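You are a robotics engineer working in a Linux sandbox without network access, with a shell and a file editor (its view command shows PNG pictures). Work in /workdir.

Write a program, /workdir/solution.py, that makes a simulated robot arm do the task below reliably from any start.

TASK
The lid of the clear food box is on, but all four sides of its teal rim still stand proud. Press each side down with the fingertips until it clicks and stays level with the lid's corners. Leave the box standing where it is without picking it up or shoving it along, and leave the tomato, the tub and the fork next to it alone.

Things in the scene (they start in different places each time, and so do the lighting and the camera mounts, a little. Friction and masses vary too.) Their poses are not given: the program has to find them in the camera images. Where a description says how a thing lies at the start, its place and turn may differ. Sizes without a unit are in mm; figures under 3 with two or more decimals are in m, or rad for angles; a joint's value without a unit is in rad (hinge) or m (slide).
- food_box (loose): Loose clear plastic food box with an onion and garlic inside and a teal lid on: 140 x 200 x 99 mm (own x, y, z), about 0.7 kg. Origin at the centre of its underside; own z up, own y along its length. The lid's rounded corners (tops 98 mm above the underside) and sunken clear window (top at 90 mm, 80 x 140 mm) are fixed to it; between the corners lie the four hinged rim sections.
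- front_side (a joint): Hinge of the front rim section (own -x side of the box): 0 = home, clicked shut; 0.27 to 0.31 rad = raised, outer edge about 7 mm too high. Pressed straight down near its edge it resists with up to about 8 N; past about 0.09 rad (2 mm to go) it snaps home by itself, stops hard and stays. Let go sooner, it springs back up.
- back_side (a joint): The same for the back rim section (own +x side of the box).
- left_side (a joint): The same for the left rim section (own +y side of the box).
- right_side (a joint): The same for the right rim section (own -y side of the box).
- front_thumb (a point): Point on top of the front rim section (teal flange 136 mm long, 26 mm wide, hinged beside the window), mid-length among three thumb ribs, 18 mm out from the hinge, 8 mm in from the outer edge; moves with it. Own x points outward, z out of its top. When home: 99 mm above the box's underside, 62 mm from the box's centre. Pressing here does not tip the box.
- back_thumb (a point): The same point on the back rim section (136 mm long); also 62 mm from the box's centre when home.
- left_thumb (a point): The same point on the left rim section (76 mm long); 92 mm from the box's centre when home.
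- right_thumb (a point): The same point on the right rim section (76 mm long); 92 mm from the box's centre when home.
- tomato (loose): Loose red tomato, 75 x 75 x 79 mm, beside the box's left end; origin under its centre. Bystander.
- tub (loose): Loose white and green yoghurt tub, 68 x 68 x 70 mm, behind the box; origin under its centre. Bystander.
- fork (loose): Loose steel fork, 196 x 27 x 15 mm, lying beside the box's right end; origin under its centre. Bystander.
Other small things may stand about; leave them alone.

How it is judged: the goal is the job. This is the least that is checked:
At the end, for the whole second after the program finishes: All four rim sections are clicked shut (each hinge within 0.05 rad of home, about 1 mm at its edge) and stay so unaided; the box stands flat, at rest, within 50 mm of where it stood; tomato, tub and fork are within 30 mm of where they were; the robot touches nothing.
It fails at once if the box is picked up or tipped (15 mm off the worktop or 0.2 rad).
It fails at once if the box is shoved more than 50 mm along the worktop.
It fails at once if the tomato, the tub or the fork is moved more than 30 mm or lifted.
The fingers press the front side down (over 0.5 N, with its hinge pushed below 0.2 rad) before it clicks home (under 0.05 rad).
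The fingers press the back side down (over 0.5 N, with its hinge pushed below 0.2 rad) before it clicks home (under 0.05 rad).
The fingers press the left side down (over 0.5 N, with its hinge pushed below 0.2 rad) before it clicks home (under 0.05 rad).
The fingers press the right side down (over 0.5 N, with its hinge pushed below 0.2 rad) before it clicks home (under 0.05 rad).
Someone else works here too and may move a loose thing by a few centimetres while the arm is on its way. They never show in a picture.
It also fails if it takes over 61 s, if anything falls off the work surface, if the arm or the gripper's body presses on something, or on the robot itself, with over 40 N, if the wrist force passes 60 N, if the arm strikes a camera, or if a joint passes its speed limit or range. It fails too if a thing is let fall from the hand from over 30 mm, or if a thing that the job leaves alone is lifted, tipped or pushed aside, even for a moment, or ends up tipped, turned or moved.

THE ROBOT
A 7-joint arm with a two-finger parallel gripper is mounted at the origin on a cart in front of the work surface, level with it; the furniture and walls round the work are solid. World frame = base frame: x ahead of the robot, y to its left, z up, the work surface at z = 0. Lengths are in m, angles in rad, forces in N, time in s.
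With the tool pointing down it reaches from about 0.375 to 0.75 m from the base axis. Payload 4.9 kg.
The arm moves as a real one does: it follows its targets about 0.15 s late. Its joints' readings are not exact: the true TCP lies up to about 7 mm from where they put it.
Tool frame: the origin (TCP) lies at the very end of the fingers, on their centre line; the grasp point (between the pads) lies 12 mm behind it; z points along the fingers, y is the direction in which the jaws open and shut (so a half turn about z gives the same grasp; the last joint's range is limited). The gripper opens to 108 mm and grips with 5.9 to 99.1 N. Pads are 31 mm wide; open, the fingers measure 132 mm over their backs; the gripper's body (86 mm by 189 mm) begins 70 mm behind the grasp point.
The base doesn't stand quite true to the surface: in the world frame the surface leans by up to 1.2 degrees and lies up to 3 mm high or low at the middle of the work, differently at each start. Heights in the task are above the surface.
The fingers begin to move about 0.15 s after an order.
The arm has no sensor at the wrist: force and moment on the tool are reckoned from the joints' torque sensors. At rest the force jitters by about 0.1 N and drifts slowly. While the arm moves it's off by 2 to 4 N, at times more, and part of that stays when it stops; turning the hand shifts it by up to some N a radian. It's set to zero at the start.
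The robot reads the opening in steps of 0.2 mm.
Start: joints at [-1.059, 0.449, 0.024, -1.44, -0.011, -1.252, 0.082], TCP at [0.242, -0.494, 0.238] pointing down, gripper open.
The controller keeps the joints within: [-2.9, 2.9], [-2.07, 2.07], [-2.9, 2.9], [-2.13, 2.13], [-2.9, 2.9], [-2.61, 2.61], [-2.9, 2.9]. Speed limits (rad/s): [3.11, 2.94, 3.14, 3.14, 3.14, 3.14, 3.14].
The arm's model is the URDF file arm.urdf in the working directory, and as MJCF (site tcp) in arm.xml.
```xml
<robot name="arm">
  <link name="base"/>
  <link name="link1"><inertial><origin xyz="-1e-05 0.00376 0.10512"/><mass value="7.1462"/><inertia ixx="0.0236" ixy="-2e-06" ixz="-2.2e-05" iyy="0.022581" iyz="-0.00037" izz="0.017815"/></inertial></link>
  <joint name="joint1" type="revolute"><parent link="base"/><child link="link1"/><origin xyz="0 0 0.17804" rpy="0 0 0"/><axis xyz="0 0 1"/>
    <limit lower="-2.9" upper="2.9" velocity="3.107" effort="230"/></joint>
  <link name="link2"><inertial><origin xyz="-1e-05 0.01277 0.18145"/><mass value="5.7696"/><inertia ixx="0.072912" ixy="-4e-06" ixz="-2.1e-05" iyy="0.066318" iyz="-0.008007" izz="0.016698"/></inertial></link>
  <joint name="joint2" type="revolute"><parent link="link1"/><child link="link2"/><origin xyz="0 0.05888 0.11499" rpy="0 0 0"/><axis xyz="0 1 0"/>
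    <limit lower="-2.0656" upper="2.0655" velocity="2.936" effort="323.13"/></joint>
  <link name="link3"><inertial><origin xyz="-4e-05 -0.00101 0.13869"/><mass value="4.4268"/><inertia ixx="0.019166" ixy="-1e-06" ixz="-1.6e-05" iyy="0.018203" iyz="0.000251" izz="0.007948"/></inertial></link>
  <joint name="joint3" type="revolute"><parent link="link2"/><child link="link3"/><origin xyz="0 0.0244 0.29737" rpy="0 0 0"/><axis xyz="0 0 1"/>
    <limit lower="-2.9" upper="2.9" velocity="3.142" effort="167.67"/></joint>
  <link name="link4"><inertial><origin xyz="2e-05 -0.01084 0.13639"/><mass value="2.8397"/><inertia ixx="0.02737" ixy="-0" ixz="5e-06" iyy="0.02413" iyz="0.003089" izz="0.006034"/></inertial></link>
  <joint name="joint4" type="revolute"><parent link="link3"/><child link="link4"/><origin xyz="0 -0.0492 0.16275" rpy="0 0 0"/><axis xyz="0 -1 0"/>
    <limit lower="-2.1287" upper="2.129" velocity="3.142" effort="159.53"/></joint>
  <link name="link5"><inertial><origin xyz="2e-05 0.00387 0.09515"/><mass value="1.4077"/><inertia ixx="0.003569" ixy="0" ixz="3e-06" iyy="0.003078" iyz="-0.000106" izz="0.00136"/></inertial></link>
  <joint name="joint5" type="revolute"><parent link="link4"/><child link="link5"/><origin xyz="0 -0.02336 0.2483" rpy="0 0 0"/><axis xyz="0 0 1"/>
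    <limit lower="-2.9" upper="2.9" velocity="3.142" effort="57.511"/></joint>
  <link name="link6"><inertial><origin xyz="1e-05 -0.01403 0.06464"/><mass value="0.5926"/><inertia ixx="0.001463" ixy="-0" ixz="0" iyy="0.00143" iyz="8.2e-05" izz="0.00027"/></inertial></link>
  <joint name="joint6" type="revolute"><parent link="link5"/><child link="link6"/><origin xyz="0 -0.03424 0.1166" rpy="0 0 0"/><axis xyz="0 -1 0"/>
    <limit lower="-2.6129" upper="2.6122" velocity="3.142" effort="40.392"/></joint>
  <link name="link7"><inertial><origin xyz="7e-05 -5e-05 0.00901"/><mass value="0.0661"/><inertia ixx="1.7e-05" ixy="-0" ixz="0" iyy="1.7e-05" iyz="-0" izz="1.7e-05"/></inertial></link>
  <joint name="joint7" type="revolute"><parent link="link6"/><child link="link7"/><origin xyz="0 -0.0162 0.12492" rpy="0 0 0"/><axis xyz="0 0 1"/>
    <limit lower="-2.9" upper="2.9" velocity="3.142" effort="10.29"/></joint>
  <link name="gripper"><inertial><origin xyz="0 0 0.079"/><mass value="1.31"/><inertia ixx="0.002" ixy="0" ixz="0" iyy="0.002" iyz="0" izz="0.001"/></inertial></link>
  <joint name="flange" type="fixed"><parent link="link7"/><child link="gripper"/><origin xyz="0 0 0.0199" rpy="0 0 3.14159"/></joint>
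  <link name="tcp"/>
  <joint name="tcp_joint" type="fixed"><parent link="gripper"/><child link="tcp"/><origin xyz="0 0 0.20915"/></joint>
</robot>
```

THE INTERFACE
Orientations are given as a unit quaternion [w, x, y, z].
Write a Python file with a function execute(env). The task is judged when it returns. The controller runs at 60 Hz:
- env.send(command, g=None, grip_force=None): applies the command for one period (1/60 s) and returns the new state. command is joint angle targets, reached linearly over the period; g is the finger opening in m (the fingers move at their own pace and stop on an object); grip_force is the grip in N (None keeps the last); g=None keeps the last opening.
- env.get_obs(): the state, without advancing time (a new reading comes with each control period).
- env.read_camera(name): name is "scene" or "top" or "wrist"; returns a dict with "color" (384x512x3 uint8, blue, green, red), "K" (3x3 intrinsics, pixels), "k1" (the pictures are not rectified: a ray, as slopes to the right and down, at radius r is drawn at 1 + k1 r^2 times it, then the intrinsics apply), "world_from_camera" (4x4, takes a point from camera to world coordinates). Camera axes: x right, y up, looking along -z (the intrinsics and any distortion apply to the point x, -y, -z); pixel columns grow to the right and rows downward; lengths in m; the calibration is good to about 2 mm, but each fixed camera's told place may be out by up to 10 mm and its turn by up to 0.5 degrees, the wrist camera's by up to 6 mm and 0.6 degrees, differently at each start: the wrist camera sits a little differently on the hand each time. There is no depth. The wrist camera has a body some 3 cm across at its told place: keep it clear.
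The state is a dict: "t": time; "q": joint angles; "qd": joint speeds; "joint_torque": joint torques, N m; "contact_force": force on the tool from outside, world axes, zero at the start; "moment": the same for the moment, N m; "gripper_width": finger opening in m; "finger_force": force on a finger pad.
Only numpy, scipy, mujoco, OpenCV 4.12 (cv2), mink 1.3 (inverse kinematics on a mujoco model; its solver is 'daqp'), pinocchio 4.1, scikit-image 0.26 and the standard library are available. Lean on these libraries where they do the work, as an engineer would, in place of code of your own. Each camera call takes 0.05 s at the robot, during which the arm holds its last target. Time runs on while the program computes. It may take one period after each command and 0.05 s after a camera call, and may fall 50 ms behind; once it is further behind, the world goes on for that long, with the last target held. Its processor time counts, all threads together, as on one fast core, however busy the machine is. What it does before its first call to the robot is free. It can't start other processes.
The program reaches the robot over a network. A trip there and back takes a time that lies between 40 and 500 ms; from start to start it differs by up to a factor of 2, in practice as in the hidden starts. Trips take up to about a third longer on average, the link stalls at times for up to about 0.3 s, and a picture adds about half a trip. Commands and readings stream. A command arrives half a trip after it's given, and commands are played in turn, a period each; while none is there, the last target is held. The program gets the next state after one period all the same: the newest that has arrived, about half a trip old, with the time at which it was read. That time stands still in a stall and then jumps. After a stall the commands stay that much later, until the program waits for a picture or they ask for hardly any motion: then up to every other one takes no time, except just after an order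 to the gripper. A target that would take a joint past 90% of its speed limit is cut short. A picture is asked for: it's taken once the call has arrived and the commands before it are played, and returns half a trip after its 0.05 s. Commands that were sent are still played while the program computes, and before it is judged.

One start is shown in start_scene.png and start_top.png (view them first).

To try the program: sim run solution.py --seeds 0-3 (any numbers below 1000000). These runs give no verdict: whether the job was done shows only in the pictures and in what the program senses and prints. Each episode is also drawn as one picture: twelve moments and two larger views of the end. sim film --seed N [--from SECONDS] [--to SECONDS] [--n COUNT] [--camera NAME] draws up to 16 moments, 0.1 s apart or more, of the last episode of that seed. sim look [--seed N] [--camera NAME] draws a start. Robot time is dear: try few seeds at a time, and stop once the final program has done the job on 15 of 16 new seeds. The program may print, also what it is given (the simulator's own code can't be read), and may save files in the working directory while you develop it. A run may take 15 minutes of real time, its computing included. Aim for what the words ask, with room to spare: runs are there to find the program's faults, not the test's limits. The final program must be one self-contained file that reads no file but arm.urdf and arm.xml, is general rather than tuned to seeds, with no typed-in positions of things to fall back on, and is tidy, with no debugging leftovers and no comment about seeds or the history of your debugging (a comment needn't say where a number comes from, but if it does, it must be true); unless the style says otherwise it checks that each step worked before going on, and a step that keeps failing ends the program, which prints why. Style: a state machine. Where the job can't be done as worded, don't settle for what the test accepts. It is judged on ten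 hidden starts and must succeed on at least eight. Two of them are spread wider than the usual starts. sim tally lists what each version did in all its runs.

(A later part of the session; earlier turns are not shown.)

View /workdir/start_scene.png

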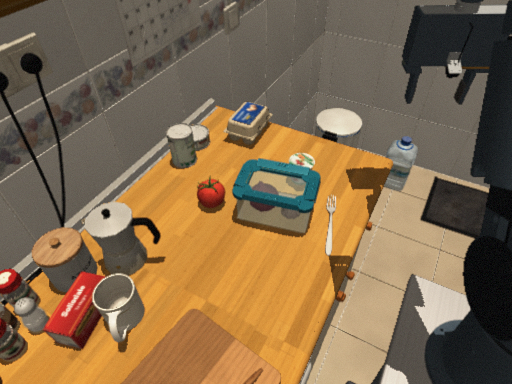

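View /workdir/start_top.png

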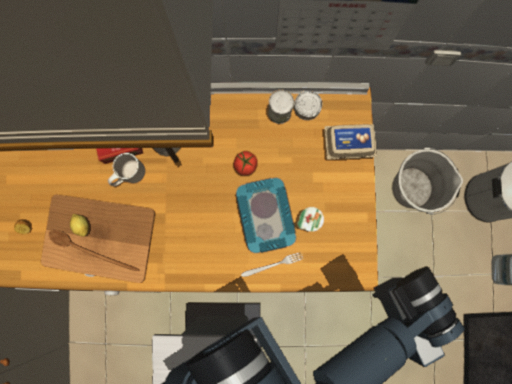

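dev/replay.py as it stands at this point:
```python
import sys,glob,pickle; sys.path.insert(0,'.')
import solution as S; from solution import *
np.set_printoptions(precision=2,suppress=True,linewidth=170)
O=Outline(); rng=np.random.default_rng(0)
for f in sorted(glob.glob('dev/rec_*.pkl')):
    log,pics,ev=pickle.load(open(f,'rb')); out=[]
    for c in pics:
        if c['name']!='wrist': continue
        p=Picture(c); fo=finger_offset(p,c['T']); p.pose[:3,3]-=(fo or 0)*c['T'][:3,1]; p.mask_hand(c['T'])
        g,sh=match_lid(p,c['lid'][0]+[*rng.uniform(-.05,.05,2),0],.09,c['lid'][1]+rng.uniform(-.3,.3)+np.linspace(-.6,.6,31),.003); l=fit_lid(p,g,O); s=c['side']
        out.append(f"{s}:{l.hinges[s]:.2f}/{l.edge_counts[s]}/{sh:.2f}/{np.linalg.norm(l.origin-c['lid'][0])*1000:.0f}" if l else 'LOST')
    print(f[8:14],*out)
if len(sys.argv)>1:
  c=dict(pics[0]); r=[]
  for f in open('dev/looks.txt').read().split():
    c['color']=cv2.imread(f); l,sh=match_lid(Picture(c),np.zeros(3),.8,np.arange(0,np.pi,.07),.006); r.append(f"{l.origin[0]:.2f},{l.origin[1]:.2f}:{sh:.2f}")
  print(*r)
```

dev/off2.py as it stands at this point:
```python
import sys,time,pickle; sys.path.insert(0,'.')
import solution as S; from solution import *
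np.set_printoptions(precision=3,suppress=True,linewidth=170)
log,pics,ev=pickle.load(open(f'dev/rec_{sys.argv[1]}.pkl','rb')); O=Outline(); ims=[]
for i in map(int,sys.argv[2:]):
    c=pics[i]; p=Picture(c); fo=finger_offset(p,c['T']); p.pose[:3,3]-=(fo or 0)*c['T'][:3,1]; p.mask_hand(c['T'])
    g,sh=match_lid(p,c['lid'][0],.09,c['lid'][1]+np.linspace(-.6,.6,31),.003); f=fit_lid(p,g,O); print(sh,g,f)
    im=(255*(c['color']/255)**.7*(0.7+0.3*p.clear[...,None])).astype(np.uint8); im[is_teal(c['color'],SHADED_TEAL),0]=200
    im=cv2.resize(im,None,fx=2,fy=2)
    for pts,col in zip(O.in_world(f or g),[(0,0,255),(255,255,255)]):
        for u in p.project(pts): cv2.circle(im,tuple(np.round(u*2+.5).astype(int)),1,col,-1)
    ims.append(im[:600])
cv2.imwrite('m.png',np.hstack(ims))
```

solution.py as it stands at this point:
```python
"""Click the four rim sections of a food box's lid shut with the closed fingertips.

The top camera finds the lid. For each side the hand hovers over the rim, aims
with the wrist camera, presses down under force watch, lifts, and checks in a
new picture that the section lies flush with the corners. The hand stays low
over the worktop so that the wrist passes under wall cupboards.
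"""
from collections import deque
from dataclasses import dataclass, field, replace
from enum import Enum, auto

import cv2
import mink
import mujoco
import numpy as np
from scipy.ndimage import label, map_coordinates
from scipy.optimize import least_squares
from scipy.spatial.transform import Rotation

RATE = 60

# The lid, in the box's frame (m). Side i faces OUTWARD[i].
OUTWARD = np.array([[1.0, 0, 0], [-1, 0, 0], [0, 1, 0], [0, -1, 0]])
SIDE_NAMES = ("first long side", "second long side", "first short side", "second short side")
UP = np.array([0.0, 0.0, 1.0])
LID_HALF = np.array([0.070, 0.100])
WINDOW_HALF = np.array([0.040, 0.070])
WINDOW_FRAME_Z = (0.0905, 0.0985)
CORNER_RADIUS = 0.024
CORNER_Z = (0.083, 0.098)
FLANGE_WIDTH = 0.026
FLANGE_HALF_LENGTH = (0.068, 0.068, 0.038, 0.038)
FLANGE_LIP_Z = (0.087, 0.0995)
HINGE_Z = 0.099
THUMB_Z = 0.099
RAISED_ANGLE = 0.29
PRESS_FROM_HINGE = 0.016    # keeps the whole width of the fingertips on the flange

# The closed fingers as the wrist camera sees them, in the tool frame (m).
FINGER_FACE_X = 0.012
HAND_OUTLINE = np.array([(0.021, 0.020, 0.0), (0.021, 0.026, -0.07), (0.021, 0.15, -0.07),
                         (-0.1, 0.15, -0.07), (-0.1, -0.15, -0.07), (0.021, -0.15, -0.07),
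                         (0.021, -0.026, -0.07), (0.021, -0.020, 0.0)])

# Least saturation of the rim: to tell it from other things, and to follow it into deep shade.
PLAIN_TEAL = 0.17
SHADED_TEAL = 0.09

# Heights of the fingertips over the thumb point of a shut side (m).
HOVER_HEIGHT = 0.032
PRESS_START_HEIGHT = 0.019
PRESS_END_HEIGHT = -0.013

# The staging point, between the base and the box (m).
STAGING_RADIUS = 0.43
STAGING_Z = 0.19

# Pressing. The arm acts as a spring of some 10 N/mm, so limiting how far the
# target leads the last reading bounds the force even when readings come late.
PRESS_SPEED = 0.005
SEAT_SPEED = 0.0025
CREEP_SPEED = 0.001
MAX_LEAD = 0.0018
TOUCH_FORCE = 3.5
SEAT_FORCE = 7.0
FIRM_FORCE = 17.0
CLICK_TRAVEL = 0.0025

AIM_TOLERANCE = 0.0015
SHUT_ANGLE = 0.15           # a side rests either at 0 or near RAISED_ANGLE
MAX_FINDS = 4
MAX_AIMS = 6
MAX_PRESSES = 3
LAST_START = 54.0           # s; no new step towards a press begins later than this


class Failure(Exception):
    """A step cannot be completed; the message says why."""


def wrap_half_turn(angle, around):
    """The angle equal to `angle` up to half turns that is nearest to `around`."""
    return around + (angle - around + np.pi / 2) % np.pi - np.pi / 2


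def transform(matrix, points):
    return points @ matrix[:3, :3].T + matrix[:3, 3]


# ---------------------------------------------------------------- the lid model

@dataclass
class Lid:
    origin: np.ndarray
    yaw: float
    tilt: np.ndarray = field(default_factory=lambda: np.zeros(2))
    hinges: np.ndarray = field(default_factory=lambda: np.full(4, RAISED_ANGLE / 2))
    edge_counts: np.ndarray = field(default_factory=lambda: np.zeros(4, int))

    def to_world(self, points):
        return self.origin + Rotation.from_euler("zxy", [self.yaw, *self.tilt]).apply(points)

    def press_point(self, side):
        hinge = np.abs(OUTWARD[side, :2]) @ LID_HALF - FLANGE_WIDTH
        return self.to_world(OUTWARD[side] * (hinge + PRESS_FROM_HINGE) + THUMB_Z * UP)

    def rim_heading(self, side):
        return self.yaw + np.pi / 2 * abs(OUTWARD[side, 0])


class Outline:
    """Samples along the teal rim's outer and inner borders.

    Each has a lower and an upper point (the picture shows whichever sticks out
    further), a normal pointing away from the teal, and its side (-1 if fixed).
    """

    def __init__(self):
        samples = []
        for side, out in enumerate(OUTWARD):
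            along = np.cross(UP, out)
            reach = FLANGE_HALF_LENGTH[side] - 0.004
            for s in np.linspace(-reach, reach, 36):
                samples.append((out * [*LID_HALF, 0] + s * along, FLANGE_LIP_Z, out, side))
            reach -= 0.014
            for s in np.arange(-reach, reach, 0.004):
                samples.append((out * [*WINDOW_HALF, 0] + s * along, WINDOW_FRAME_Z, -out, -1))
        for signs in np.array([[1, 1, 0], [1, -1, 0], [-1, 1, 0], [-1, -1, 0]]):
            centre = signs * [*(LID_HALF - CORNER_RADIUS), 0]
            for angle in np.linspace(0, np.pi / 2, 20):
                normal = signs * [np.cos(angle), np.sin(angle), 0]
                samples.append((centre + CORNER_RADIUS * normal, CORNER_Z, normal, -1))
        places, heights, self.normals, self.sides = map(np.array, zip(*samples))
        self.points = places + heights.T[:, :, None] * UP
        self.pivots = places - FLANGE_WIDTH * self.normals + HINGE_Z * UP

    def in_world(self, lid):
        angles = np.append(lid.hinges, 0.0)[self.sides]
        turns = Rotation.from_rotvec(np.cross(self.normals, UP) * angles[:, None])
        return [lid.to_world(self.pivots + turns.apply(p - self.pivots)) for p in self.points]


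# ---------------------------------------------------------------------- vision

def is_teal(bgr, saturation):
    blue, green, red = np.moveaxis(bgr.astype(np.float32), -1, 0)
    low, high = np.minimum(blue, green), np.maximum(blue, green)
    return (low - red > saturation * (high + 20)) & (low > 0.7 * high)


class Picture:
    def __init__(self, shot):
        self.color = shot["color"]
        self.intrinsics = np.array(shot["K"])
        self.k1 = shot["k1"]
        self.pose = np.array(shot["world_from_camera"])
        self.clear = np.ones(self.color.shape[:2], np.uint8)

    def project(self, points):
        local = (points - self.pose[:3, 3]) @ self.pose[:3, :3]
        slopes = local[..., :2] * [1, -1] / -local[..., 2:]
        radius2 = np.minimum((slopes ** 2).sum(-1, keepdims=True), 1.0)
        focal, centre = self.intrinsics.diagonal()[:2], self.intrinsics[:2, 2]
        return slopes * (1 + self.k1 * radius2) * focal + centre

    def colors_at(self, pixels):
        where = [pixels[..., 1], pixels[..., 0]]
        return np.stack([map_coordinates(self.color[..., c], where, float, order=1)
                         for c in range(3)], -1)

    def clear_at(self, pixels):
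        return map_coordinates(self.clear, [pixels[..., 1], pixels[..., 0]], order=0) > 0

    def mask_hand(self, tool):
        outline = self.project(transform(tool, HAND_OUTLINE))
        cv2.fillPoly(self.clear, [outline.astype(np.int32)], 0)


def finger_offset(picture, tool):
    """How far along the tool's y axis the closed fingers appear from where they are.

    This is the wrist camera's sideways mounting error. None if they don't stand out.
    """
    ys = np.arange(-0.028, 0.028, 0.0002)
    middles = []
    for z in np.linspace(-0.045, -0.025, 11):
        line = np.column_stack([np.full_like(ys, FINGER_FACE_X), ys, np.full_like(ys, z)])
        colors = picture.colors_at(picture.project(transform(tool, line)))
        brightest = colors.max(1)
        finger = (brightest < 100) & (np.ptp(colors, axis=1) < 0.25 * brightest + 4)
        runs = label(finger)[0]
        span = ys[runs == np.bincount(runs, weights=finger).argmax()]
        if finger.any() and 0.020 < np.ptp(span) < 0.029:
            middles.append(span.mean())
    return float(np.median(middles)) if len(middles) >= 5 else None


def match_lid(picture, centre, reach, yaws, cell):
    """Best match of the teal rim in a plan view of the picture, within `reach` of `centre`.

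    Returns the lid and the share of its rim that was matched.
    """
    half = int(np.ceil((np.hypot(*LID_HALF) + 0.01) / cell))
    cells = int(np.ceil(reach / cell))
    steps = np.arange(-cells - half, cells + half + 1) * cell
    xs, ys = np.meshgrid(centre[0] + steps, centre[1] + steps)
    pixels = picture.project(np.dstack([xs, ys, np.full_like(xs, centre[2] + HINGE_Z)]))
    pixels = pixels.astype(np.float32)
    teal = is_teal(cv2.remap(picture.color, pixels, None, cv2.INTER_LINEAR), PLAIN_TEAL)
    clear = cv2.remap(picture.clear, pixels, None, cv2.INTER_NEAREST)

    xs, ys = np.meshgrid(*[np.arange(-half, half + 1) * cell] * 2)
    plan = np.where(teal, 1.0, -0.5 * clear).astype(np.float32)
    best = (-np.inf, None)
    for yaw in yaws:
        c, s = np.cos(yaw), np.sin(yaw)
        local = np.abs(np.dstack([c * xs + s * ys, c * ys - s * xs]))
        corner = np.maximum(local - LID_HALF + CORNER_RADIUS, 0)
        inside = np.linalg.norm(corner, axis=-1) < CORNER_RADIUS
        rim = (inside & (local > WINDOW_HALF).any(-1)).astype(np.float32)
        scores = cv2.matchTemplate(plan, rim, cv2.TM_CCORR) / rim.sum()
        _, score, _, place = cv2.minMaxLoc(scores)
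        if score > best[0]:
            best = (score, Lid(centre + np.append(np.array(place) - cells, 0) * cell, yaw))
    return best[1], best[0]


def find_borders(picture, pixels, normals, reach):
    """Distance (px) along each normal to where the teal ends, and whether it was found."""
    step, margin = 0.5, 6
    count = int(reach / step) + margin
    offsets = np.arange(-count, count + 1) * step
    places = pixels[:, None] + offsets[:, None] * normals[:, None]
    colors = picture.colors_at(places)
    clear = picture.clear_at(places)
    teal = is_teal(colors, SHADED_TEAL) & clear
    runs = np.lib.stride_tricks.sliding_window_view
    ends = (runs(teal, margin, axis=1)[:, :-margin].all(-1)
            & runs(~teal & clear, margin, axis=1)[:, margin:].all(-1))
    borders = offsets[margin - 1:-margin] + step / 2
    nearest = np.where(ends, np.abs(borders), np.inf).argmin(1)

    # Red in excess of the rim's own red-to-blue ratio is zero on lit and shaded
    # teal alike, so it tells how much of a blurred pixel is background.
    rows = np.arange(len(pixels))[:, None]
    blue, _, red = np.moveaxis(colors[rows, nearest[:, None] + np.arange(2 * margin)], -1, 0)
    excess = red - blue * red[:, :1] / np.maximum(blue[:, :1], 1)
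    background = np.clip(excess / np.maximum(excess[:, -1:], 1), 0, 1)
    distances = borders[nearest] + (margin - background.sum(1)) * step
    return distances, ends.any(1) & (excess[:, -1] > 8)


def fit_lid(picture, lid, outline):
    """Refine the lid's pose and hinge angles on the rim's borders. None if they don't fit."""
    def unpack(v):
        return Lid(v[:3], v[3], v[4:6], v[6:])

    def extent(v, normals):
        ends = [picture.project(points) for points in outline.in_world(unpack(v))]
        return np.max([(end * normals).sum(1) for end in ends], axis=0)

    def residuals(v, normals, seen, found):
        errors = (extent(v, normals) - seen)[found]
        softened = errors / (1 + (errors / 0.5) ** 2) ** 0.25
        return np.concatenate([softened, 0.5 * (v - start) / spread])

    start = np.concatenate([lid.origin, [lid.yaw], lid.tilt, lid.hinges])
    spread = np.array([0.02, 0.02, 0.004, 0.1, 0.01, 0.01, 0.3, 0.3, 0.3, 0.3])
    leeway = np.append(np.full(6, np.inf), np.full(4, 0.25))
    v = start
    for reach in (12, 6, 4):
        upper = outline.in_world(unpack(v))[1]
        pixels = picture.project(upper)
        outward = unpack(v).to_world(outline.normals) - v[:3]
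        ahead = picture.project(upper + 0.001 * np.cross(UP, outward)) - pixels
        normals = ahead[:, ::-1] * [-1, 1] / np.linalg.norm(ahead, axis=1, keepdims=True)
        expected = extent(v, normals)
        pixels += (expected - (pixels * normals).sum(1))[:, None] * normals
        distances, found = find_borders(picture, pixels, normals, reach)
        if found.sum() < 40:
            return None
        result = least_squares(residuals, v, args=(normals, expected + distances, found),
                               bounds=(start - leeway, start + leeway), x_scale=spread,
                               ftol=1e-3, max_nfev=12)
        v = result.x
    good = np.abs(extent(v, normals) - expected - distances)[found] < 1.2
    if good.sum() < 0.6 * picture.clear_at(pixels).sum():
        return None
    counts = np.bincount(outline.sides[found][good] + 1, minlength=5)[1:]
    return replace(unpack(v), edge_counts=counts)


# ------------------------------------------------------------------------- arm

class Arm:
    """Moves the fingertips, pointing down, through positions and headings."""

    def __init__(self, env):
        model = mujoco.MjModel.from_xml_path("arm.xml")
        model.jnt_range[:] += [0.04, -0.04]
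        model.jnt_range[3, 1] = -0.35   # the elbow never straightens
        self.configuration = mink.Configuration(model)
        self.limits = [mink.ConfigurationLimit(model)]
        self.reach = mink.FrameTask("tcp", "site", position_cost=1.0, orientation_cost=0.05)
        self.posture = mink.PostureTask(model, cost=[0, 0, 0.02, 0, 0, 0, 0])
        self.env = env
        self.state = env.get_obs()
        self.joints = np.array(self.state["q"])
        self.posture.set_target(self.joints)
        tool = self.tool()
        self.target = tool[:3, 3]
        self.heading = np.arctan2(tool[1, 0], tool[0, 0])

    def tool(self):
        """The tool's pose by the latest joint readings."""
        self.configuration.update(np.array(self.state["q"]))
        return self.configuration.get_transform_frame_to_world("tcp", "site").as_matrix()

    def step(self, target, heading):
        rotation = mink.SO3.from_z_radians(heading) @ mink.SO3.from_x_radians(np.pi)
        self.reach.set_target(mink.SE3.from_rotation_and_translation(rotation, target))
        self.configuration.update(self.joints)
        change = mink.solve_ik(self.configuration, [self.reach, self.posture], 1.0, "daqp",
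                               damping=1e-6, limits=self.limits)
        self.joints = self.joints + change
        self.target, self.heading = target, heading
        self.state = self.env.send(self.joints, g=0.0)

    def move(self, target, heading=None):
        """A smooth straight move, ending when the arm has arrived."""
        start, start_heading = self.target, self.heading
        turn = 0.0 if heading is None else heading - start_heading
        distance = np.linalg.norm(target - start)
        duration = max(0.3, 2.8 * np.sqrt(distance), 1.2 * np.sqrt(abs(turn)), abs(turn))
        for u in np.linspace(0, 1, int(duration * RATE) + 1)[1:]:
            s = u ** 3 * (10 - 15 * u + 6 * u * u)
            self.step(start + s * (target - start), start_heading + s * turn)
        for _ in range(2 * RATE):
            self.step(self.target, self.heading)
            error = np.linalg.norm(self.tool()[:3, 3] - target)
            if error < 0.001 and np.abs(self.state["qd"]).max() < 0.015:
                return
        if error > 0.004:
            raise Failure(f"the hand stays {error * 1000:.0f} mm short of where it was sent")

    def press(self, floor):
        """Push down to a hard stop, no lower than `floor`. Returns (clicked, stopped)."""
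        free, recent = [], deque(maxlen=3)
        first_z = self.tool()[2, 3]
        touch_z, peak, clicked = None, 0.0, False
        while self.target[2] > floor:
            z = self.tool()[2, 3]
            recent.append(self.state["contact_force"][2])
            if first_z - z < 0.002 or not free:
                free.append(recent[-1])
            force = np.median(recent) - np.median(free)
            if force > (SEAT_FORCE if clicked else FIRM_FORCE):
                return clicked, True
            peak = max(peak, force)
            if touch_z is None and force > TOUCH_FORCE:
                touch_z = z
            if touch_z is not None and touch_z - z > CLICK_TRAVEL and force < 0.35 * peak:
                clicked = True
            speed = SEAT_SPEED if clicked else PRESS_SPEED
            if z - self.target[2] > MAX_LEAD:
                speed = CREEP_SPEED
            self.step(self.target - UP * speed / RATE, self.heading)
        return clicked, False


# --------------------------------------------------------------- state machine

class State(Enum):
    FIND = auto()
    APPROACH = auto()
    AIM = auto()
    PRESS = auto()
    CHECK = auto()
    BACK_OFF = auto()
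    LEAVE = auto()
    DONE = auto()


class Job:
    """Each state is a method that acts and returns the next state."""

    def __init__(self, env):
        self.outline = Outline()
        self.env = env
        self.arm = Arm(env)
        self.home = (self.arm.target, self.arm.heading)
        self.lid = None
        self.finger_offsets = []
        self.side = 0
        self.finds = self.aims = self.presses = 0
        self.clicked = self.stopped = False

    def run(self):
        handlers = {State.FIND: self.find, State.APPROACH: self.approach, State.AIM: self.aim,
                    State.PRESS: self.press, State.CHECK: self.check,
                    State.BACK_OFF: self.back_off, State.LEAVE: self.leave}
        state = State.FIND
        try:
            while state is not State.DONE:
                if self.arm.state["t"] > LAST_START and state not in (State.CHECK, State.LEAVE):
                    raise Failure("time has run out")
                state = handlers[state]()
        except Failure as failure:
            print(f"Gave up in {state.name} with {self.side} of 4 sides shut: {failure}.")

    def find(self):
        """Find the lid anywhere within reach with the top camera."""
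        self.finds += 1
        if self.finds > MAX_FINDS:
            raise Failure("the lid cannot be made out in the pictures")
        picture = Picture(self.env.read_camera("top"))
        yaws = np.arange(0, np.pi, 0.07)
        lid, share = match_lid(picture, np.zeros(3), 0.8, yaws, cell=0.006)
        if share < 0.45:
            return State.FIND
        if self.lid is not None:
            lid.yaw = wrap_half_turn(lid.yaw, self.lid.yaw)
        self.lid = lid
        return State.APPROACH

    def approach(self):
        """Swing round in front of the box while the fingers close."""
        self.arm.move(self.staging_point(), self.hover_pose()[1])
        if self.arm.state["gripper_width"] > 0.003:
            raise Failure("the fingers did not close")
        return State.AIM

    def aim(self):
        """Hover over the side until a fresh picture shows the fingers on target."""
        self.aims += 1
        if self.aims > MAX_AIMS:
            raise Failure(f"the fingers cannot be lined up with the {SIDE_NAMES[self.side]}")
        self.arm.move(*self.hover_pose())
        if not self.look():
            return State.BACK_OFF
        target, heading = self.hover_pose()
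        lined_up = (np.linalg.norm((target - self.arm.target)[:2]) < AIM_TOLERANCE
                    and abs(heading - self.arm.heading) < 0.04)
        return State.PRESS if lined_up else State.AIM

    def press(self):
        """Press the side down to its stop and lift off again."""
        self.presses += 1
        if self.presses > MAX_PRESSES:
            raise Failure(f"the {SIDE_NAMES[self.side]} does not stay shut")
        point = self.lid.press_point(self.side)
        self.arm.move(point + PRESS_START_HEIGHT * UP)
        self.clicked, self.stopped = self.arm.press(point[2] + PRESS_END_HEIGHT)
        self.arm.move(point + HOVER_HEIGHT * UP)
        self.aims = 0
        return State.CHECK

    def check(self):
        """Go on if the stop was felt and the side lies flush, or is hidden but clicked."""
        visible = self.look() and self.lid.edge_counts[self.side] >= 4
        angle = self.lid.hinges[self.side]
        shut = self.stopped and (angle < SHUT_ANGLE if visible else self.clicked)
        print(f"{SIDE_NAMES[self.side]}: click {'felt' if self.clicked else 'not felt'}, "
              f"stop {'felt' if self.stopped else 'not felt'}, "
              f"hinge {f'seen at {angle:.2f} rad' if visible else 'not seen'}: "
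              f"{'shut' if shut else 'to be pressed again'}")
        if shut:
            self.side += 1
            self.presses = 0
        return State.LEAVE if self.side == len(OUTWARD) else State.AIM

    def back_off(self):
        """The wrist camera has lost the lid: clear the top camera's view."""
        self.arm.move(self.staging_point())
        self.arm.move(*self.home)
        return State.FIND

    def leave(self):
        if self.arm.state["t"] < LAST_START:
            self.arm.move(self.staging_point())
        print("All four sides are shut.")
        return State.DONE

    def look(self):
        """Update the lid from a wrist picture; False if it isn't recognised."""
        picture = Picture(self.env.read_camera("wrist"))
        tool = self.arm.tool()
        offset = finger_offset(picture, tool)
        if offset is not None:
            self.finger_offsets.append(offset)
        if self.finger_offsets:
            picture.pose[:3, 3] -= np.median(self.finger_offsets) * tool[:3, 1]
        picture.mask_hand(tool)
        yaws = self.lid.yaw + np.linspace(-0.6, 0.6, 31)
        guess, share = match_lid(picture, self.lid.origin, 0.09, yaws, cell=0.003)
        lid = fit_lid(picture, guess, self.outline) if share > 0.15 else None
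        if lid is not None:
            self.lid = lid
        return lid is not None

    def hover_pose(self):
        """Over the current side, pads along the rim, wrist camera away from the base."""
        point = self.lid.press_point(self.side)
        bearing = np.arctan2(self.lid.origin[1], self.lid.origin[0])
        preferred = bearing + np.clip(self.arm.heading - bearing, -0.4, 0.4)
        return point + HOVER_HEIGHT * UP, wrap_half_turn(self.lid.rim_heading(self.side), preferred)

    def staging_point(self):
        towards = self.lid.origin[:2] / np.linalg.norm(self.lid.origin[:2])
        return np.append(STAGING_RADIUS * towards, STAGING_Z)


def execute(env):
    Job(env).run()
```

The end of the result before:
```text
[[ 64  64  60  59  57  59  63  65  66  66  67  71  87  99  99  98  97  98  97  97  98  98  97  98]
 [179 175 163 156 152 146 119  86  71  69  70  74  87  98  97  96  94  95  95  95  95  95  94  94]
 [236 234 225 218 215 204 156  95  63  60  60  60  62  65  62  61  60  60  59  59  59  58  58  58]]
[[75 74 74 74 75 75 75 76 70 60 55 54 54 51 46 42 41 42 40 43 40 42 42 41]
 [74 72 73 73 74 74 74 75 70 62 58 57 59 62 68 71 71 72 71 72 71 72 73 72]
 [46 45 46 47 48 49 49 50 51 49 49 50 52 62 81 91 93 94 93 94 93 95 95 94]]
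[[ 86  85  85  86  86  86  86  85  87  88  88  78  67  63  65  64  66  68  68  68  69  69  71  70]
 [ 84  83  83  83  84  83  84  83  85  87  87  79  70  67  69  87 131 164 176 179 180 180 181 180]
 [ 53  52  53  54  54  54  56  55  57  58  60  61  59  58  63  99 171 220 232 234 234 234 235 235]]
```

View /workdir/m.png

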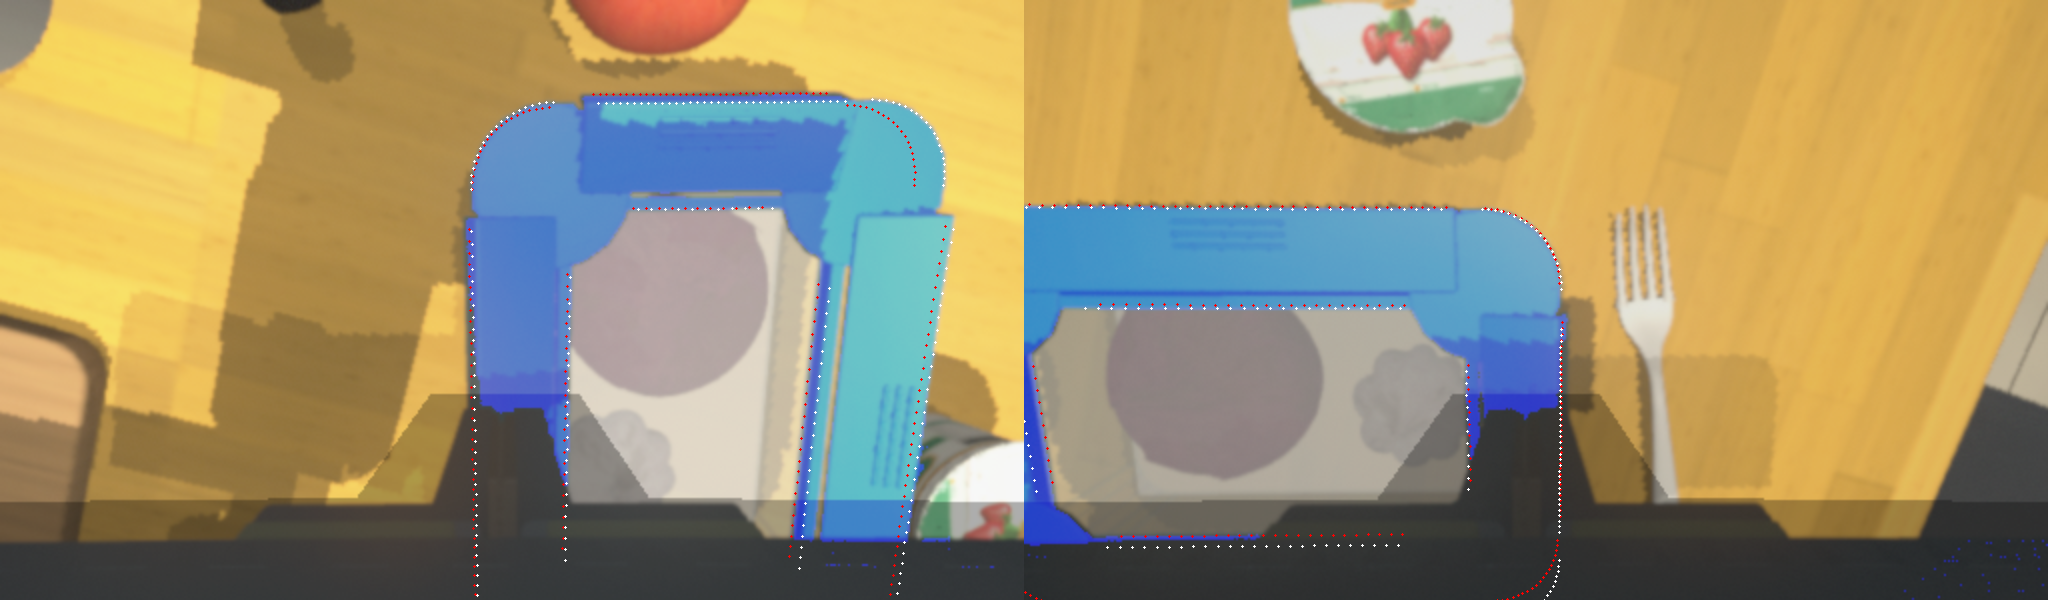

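```bash
cd /workdir; python3 - <<'E'
s=open('solution.py').read()
def rep(a,b):
    global s
    assert s.count(a)==1,a
    s=s.replace(a,b)
rep("""# Least saturation of the rim: to tell it from other things, and to follow it into deep shade.
PLAIN_TEAL = 0.17
SHADED_TEAL = 0.09

""","")
rep("def is_teal(bgr, saturation):","def is_teal(bgr):")
rep("""    return (low - red > saturation * (high + 20)) & (low > 0.7 * high)
""","""    return (low - red > 0.17 * (high + 20)) & (low > 0.7 * high)


def is_shaded_rim(bgr):
    \"\"\"In deep shade the teal fades to dark grey, whereas the worktop stays reddish.\"\"\"
    return bgr[..., 2] < np.minimum(bgr[..., :2].min(-1) + 3, 80)
""")
rep(", PLAIN_TEAL)",")")
rep("is_teal(colors, SHADED_TEAL) & clear","(is_teal(colors) | is_shaded_rim(colors)) & clear")
rep("PRESS_START_HEIGHT = 0.019","PRESS_START_HEIGHT = 0.021")
s=s.replace("(0.021, ","(0.022, ")
open('solution.py','w').write(s)
E
sed -i "s/,SHADED_TEAL//" dev/off2.py; python3 dev/replay.py
```

```text
331494 0:0.21/3/0.43/57 0:0.27/13/0.56/5 0:0.27/13/0.57/0 0:0.04/14/0.56/2 1:0.29/14/0.56/3 1:0.03/14/0.57/0 2:0.29/7/0.40/6 2:0.32/9/0.41/1 2:0.01/11/0.41/1 2:-0.10/11/0.40/0 2:0.02/10/0.40/0 3:0.25/10/0.46/4 3:0.26/9/0.46/0 3:0.04/10/0.45/1
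360699 0:0.29/9/0.53/12 0:0.29/13/0.57/0 0:0.04/14/0.56/1 1:0.27/14/0.57/3 1:0.02/14/0.57/1 2:0.27/8/0.44/2 2:0.28/10/0.46/1 2:0.05/10/0.45/1 3:0.30/9/0.41/4 3:0.01/11/0.41/2
370801 0:0.28/14/0.54/9 0:0.27/13/0.52/0 0:0.02/14/0.52/1 1:0.25/13/0.51/4 1:0.04/14/0.51/1 2:0.27/10/0.35/4 2:0.28/10/0.34/0 2:0.06/34/0.62/46 3:0.30/10/0.37/1 3:0.03/11/0.38/1
377656 0:0.30/13/0.55/16 0:0.31/13/0.55/1 0:0.04/14/0.56/1 1:0.28/13/0.56/3 1:0.02/14/0.55/1 2:0.27/9/0.40/4 2:0.06/10/0.40/1 3:0.33/9/0.37/4 3:0.32/9/0.38/1 3:0.01/11/0.38/1
391271 0:0.29/12/0.55/7 0:0.29/13/0.57/1 0:0.02/14/0.57/1 1:0.28/13/0.57/3 1:0.03/14/0.57/1 2:0.30/8/0.42/4 2:0.25/9/0.47/1 2:0.02/11/0.46/1 3:0.28/8/0.41/4 3:0.27/9/0.44/1 3:0.03/10/0.43/1
```

```bash
cd /workdir; sim run solution.py --seeds 1000-1007
```

```text
seed 1000: ran (39.08 s, 1.3 s of it while the program computed)
  peaks (forces smoothed over 0.04 s; joint_speed as a share of its limit): {'wrist_N': 12.57, 'joint_speed': 0.64}
  printed:
    first long side: click felt, stop felt, hinge seen at 0.03 rad: shut
    second long side: click felt, stop felt, hinge seen at 0.07 rad: shut
    first short side: click felt, stop felt, hinge seen at -0.00 rad: shut
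    second short side: click felt, stop felt, hinge seen at -0.10 rad: shut
    All four sides are shut.
seed 1001: ran (38.5 s, 1.63 s of it while the program computed)
  peaks (forces smoothed over 0.04 s; joint_speed as a share of its limit): {'wrist_N': 12.02, 'joint_speed': 0.64}
  printed:
    first long side: click felt, stop felt, hinge seen at 0.02 rad: shut
    second long side: click felt, stop felt, hinge seen at 0.04 rad: shut
    first short side: click felt, stop felt, hinge seen at 0.03 rad: shut
    second short side: click felt, stop felt, hinge seen at 0.03 rad: shut
    All four sides are shut.
seed 1002: ran (42.33 s, 1.45 s of it while the program computed)
  peaks (forces smoothed over 0.04 s; joint_speed as a share of its limit): {'wrist_N': 13.99, 'joint_speed': 0.61}
  printed:
    first long side: click felt, stop felt, hinge seen at -0.03 rad: shut
    second long side: click felt, stop felt, hinge seen at 0.01 rad: shut
    first short side: click felt, stop felt, hinge seen at 0.02 rad: shut
    second short side: click felt, stop felt, hinge seen at 0.05 rad: shut
    All four sides are shut.
seed 1003: ran (39.83 s, 1.69 s of it while the program computed)
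  peaks (forces smoothed over 0.04 s; joint_speed as a share of its limit): {'wrist_N': 13.35, 'joint_speed': 0.63}
  printed:
    first long side: click felt, stop felt, hinge seen at 0.03 rad: shut
    second long side: click felt, stop felt, hinge seen at 0.03 rad: shut
    first short side: click felt, stop felt, hinge seen at 0.03 rad: shut
    second short side: click felt, stop felt, hinge seen at 0.04 rad: shut
    All four sides are shut.
seed 1004: ran (41.64 s, 1.41 s of it while the program computed)
  peaks (forces smoothed over 0.04 s; joint_speed as a share of its limit): {'wrist_N': 11.94, 'joint_speed': 0.65}
  printed:
    first long side: click felt, stop felt, hinge seen at 0.02 rad: shut
    second long side: click felt, stop felt, hinge seen at 0.04 rad: shut
    first short side: click felt, stop felt, hinge seen at 0.02 rad: shut
    second short side: click felt, stop felt, hinge seen at 0.04 rad: shut
    All four sides are shut.
seed 1005: ran (42.33 s, 1.42 s of it while the program computed)
  peaks (forces smoothed over 0.04 s; joint_speed as a share of its limit): {'wrist_N': 12.0, 'joint_speed': 0.51}
  printed:
    first long side: click felt, stop felt, hinge seen at 0.03 rad: shut
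    second long side: click felt, stop felt, hinge seen at 0.02 rad: shut
    first short side: click felt, stop felt, hinge seen at -0.10 rad: shut
    second short side: click felt, stop felt, hinge seen at 0.02 rad: shut
    All four sides are shut.
seed 1006: ran (33.94 s, 1.39 s of it while the program computed)
  peaks (forces smoothed over 0.04 s; joint_speed as a share of its limit): {'wrist_N': 12.16, 'joint_speed': 0.63}
  printed:
    first long side: click felt, stop felt, hinge seen at 0.00 rad: shut
    second long side: click felt, stop felt, hinge seen at 0.06 rad: shut
    first short side: click felt, stop felt, hinge seen at 0.01 rad: shut
    second short side: click felt, stop felt, hinge seen at -0.10 rad: shut
    All four sides are shut.
seed 1007: ran (37.02 s, 1.42 s of it while the program computed)
  peaks (forces smoothed over 0.04 s; joint_speed as a share of its limit): {'wrist_N': 14.09, 'joint_speed': 0.63}
  printed:
    first long side: click felt, stop felt, hinge seen at 0.06 rad: shut
    second long side: click felt, stop felt, hinge seen at 0.00 rad: shut
    first short side: click felt, stop felt, hinge seen at 0.02 rad: shut
    second short side: click felt, stop felt, hinge seen at 0.06 rad: shut
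    All four sides are shut.
seed 1000 drawn, picture: /workdir/pics/film_16_1000.png
seed 1001 drawn, picture: /workdir/pics/film_16_1001.png
seed 1002 drawn, picture: /workdir/pics/film_16_1002.png
seed 1003 drawn, picture: /workdir/pics/film_16_1003.png
seed 1004 drawn, picture: /workdir/pics/film_16_1004.png
seed 1005 drawn, picture: /workdir/pics/film_16_1005.png
seed 1006 drawn, picture: /workdir/pics/film_16_1006.png
seed 1007 drawn, picture: /workdir/pics/film_16_1007.png
8 run
```

```bash
cd /workdir; sim run solution.py --seeds 1008-1015 | grep -v -e drawn -e printed; cat > dev/sheet.py <<'E'
import cv2,glob,numpy as np,sys
for name,seeds in (('m.png',range(1000,1008)),('m2.png',range(1008,1016))):
    t=[]
    for s in seeds:
        im=cv2.imread(sorted(glob.glob(f'pics/film_*_{s}.png'))[-1])
        up=lambda x:cv2.resize(x,(400,375),interpolation=cv2.INTER_CUBIC)
        t.append(np.hstack([up(im[35:185,70:230]),up(im[485:635,970:1130]),cv2.resize(im[675:1050,100:500],(200,375))[:,:0]]))
        cv2.putText(t[-1],str(s),(5,20),0,.7,(255,255,255),2)
    cv2.imwrite(name,np.vstack([np.hstack(t[i:i+2]) for i in range(0,8,2)]))
E
python3 dev/sheet.py
```

View /workdir/m.png

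View /workdir/m2.png

```text
seed 1008: ran (41.52 s, 1.35 s of it while the program computed)
  peaks (forces smoothed over 0.04 s; joint_speed as a share of its limit): {'wrist_N': 10.63, 'joint_speed': 0.59}
    first long side: click felt, stop felt, hinge seen at -0.09 rad: shut
    second long side: click felt, stop felt, hinge seen at 0.01 rad: shut
    first short side: click felt, stop felt, hinge seen at 0.02 rad: shut
    second short side: click felt, stop felt, hinge seen at -0.10 rad: shut
    All four sides are shut.
seed 1009: ran (36.83 s, 1.56 s of it while the program computed)
  peaks (forces smoothed over 0.04 s; joint_speed as a share of its limit): {'wrist_N': 10.82, 'joint_speed': 0.5}
    first long side: click felt, stop felt, hinge seen at 0.05 rad: shut
    second long side: click felt, stop felt, hinge seen at 0.02 rad: shut
    first short side: click felt, stop felt, hinge seen at 0.05 rad: shut
    second short side: click felt, stop felt, hinge seen at 0.01 rad: shut
    All four sides are shut.
seed 1010: ran (34.65 s, 1.35 s of it while the program computed)
  peaks (forces smoothed over 0.04 s; joint_speed as a share of its limit): {'wrist_N': 10.94, 'joint_speed': 0.51}
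    first long side: click felt, stop felt, hinge seen at 0.02 rad: shut
    second long side: click felt, stop felt, hinge seen at 0.03 rad: shut
    first short side: click felt, stop felt, hinge seen at -0.10 rad: shut
    second short side: click felt, stop felt, hinge seen at 0.02 rad: shut
    All four sides are shut.
seed 1011: ran (38.08 s, 1.46 s of it while the program computed)
  peaks (forces smoothed over 0.04 s; joint_speed as a share of its limit): {'wrist_N': 13.71, 'joint_speed': 0.5}
    first long side: click felt, stop felt, hinge seen at 0.04 rad: shut
    second long side: click felt, stop felt, hinge seen at 0.01 rad: shut
    first short side: click felt, stop felt, hinge seen at -0.10 rad: shut
    second short side: click felt, stop felt, hinge seen at 0.01 rad: shut
    All four sides are shut.
seed 1012: ran (39.36 s, 1.43 s of it while the program computed)
  peaks (forces smoothed over 0.04 s; joint_speed as a share of its limit): {'wrist_N': 12.5, 'joint_speed': 0.51}
    first long side: click felt, stop felt, hinge seen at 0.06 rad: shut
    second long side: click felt, stop felt, hinge seen at -0.10 rad: shut
    first short side: click felt, stop felt, hinge seen at -0.10 rad: shut
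    second short side: click felt, stop felt, hinge seen at -0.01 rad: shut
    All four sides are shut.
seed 1013: ran (39.37 s, 1.32 s of it while the program computed)
  peaks (forces smoothed over 0.04 s; joint_speed as a share of its limit): {'wrist_N': 12.3, 'joint_speed': 0.51}
    first long side: click felt, stop felt, hinge seen at 0.06 rad: shut
    second long side: click felt, stop felt, hinge seen at -0.00 rad: shut
    first short side: click felt, stop felt, hinge seen at -0.10 rad: shut
    second short side: click felt, stop felt, hinge seen at 0.00 rad: shut
    All four sides are shut.
seed 1014: ran (41.09 s, 1.64 s of it while the program computed)
  peaks (forces smoothed over 0.04 s; joint_speed as a share of its limit): {'wrist_N': 12.85, 'joint_speed': 0.5}
    first long side: click felt, stop felt, hinge seen at 0.03 rad: shut
    second long side: click felt, stop felt, hinge seen at -0.10 rad: shut
    first short side: click felt, stop felt, hinge seen at -0.09 rad: shut
    second short side: click felt, stop felt, hinge seen at 0.02 rad: shut
    All four sides are shut.
seed 1015: ran (36.79 s, 1.28 s of it while the program computed)
  peaks (forces smoothed over 0.04 s; joint_speed as a share of its limit): {'wrist_N': 12.73, 'joint_speed': 0.49}
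    first long side: click felt, stop felt, hinge seen at 0.01 rad: shut
    second long side: click felt, stop felt, hinge seen at 0.06 rad: shut
    first short side: click felt, stop felt, hinge seen at 0.02 rad: shut
    second short side: click felt, stop felt, hinge seen at 0.04 rad: shut
    All four sides are shut.
8 run
```

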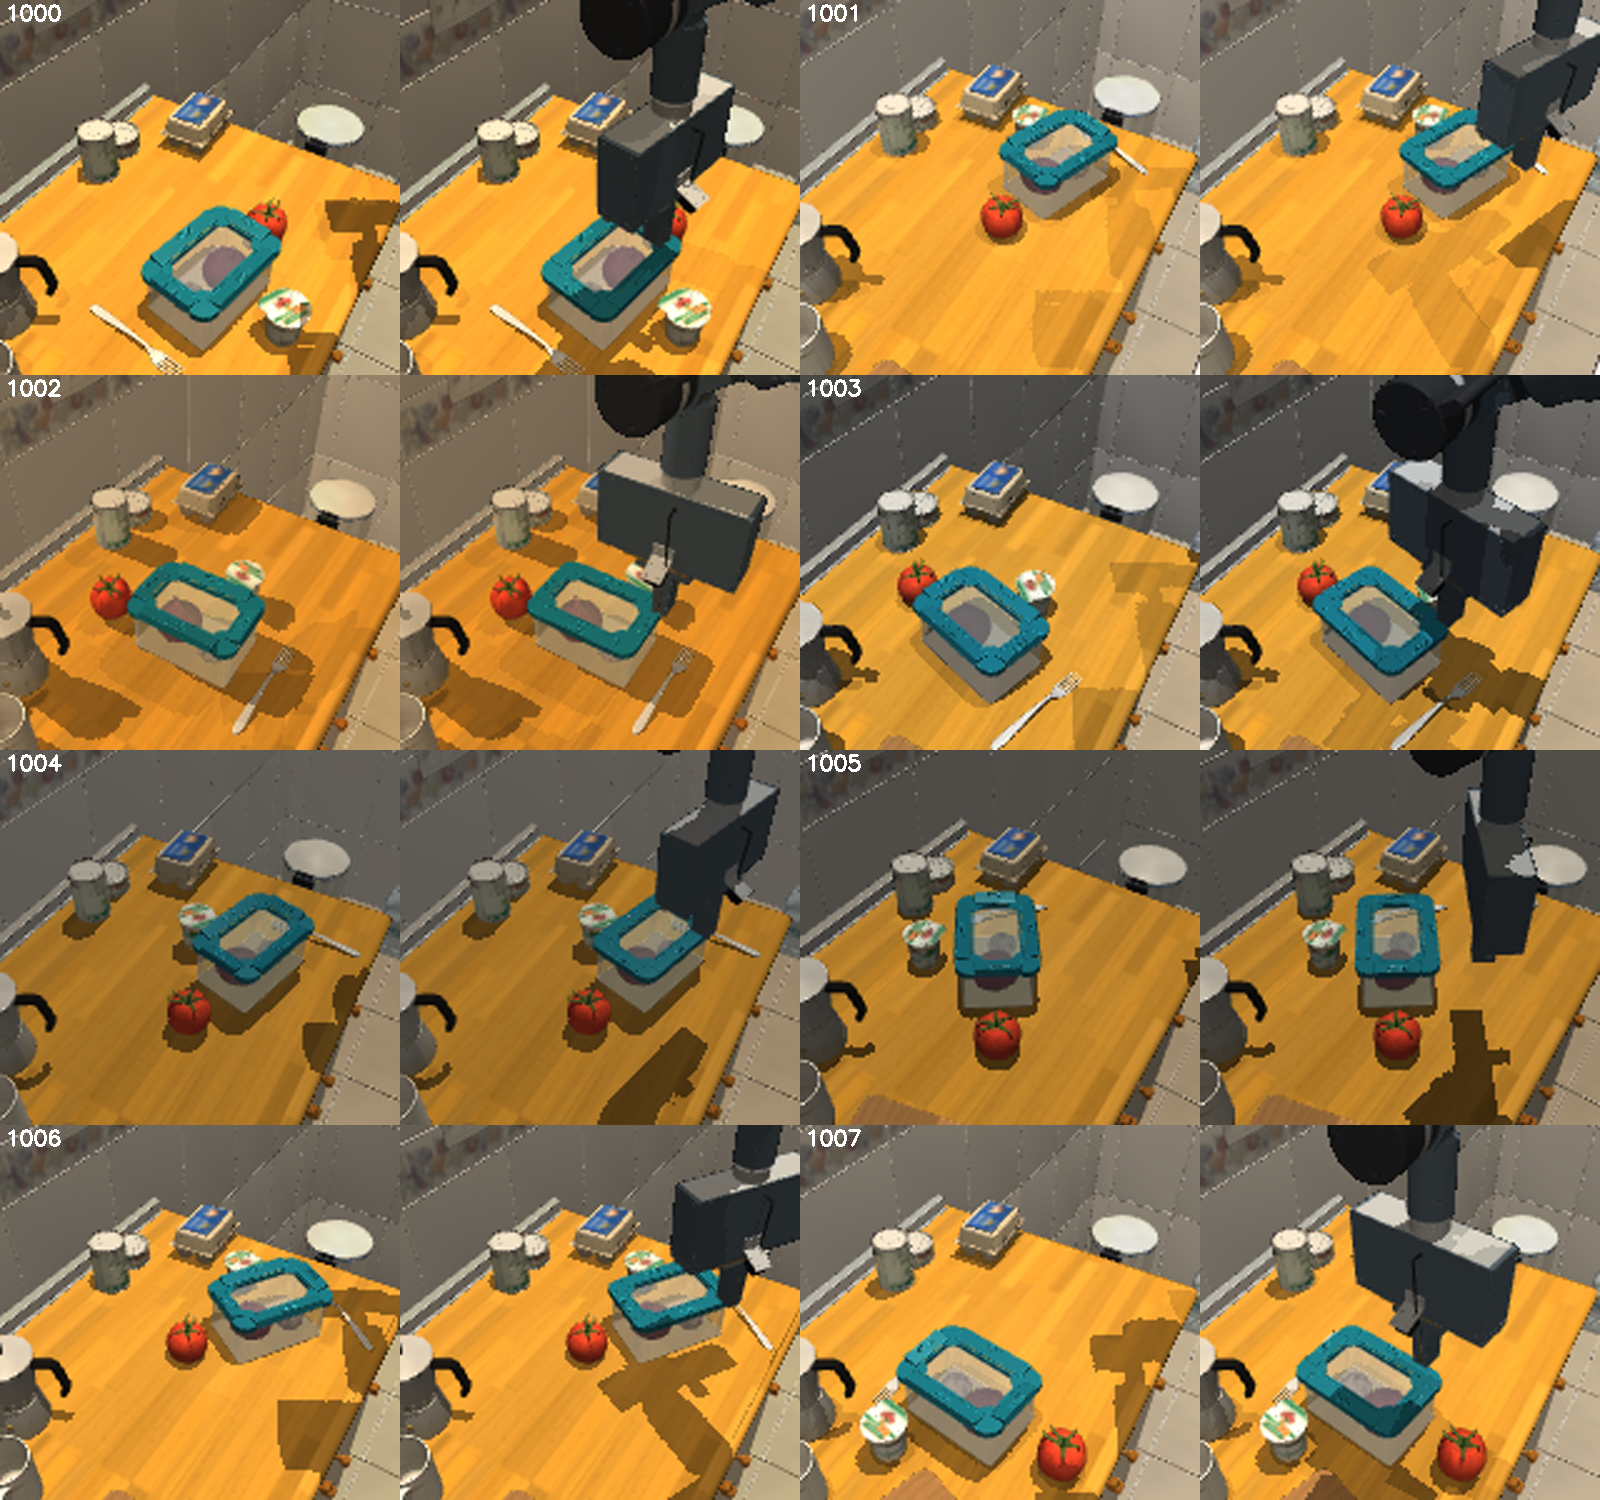

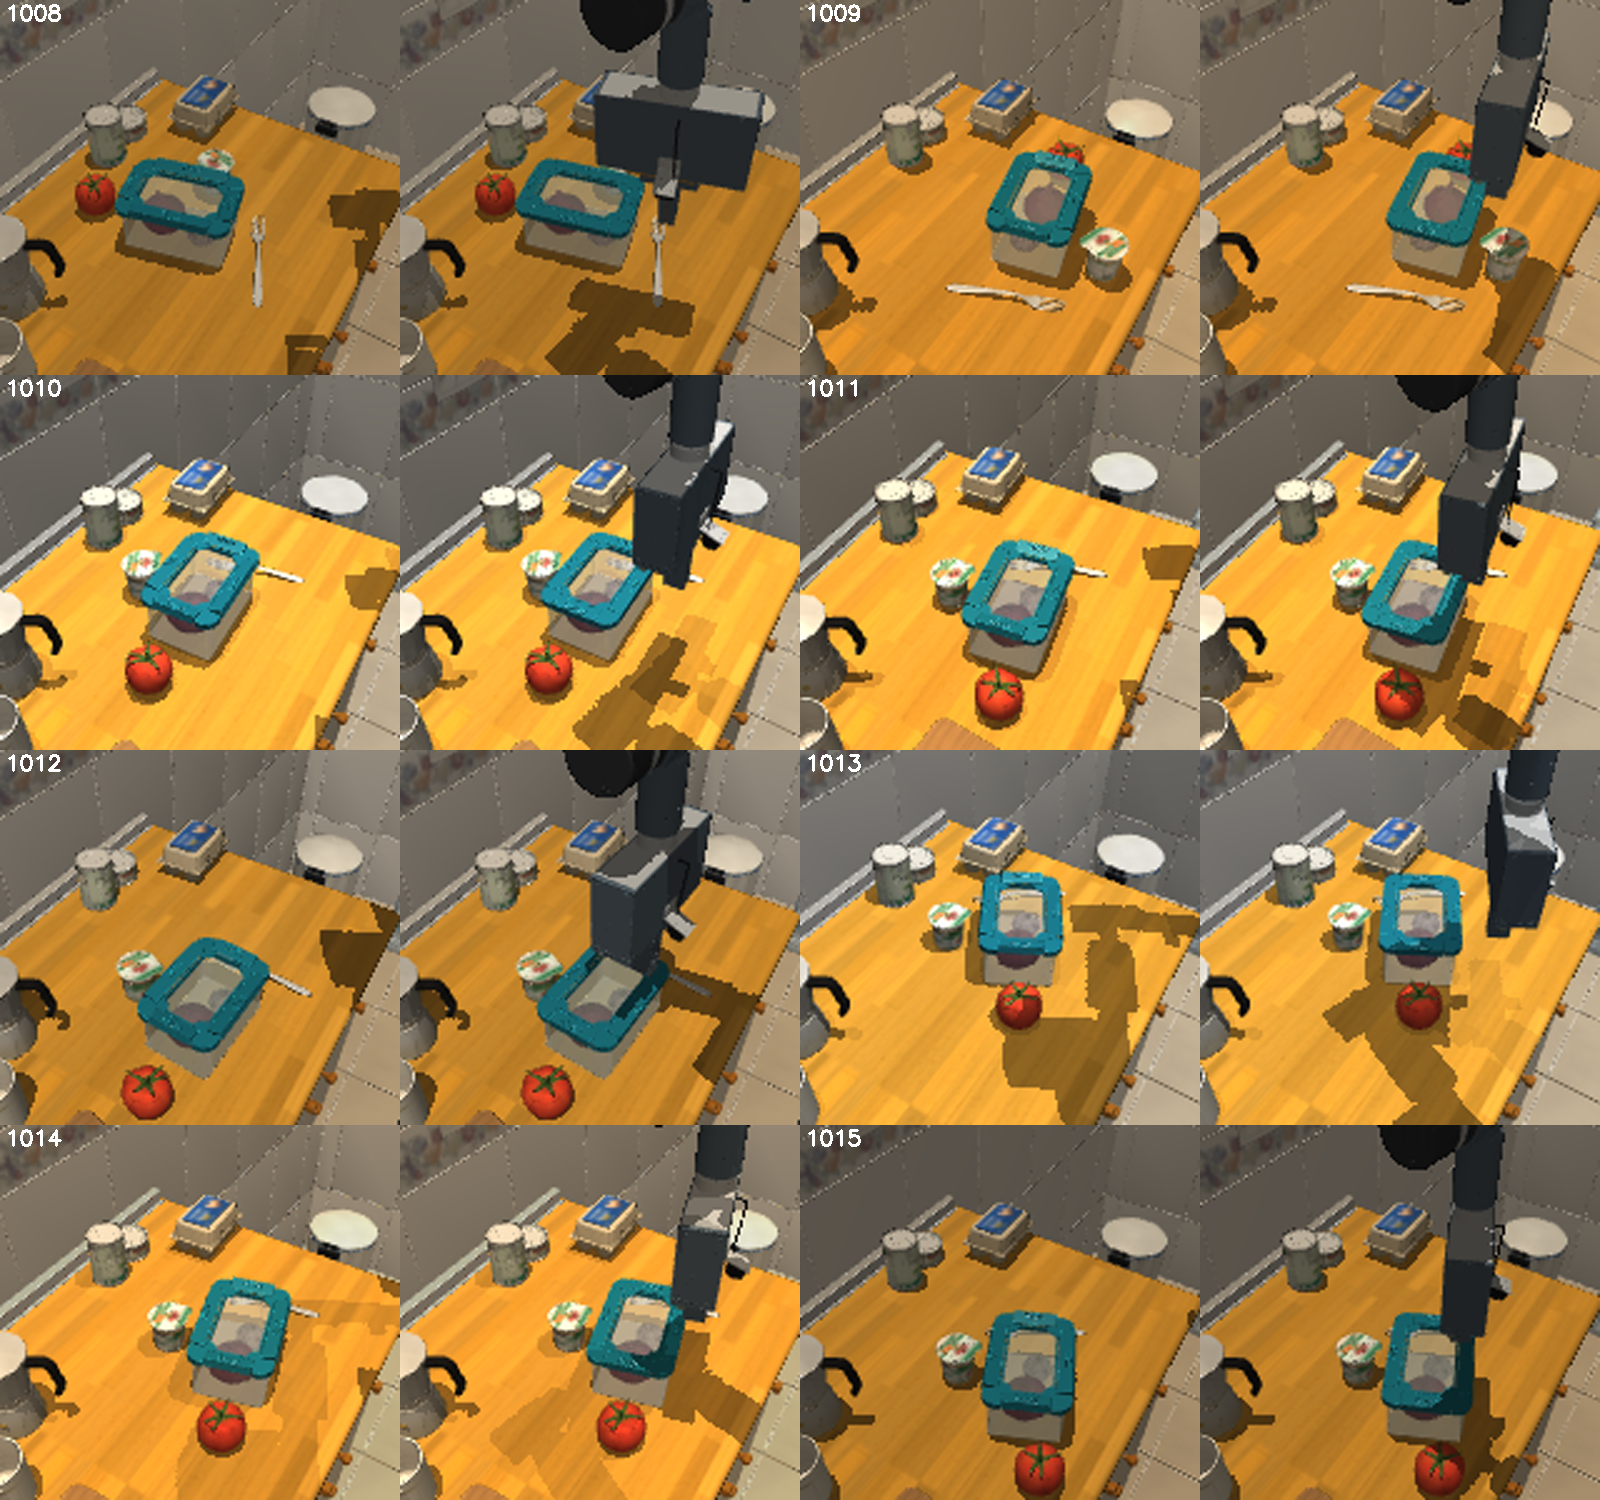

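```bash
cd /workdir; sim tally solution.py; grep -n -i -E "seed|debug|pickle|open\(" solution.py; awk 'length>100' solution.py; wc -l solution.py; rm -rf m.png m2.png __pycache__
```

```text
version 1, dev/probe0.py: 1 runs, on seeds 0; peak wrist force 0 N, highest fall 0 mm, largest shift of a thing to be left alone 0 mm
version 2, dev/probe1.py: 1 runs, on seeds 0; peak wrist force 23 N, highest fall 0 mm, largest shift of a thing to be left alone 2 mm
version 3, dev/probe2.py: 1 runs, on seeds 23; peak wrist force 1 N, highest fall 0 mm, largest shift of a thing to be left alone 0 mm
version 4, dev/dbg.py: 3 runs, on seeds 0,20,23; peak wrist force 13 N, highest fall 0 mm, largest shift of a thing to be left alone 1 mm
version 5, dev/fault1.py: 1 runs, on seeds 30; peak wrist force 23 N, highest fall 0 mm, largest shift of a thing to be left alone 0 mm
version 6, dev/fault2.py: 1 runs, on seeds 49; peak wrist force 12 N, highest fall 0 mm, largest shift of a thing to be left alone 2 mm
version 7, solution.py as it stands: 16 runs, on seeds 1000-1015; peak wrist force 14 N, highest fall 0 mm, largest shift of a thing to be left alone 2 mm
515 solution.py
```

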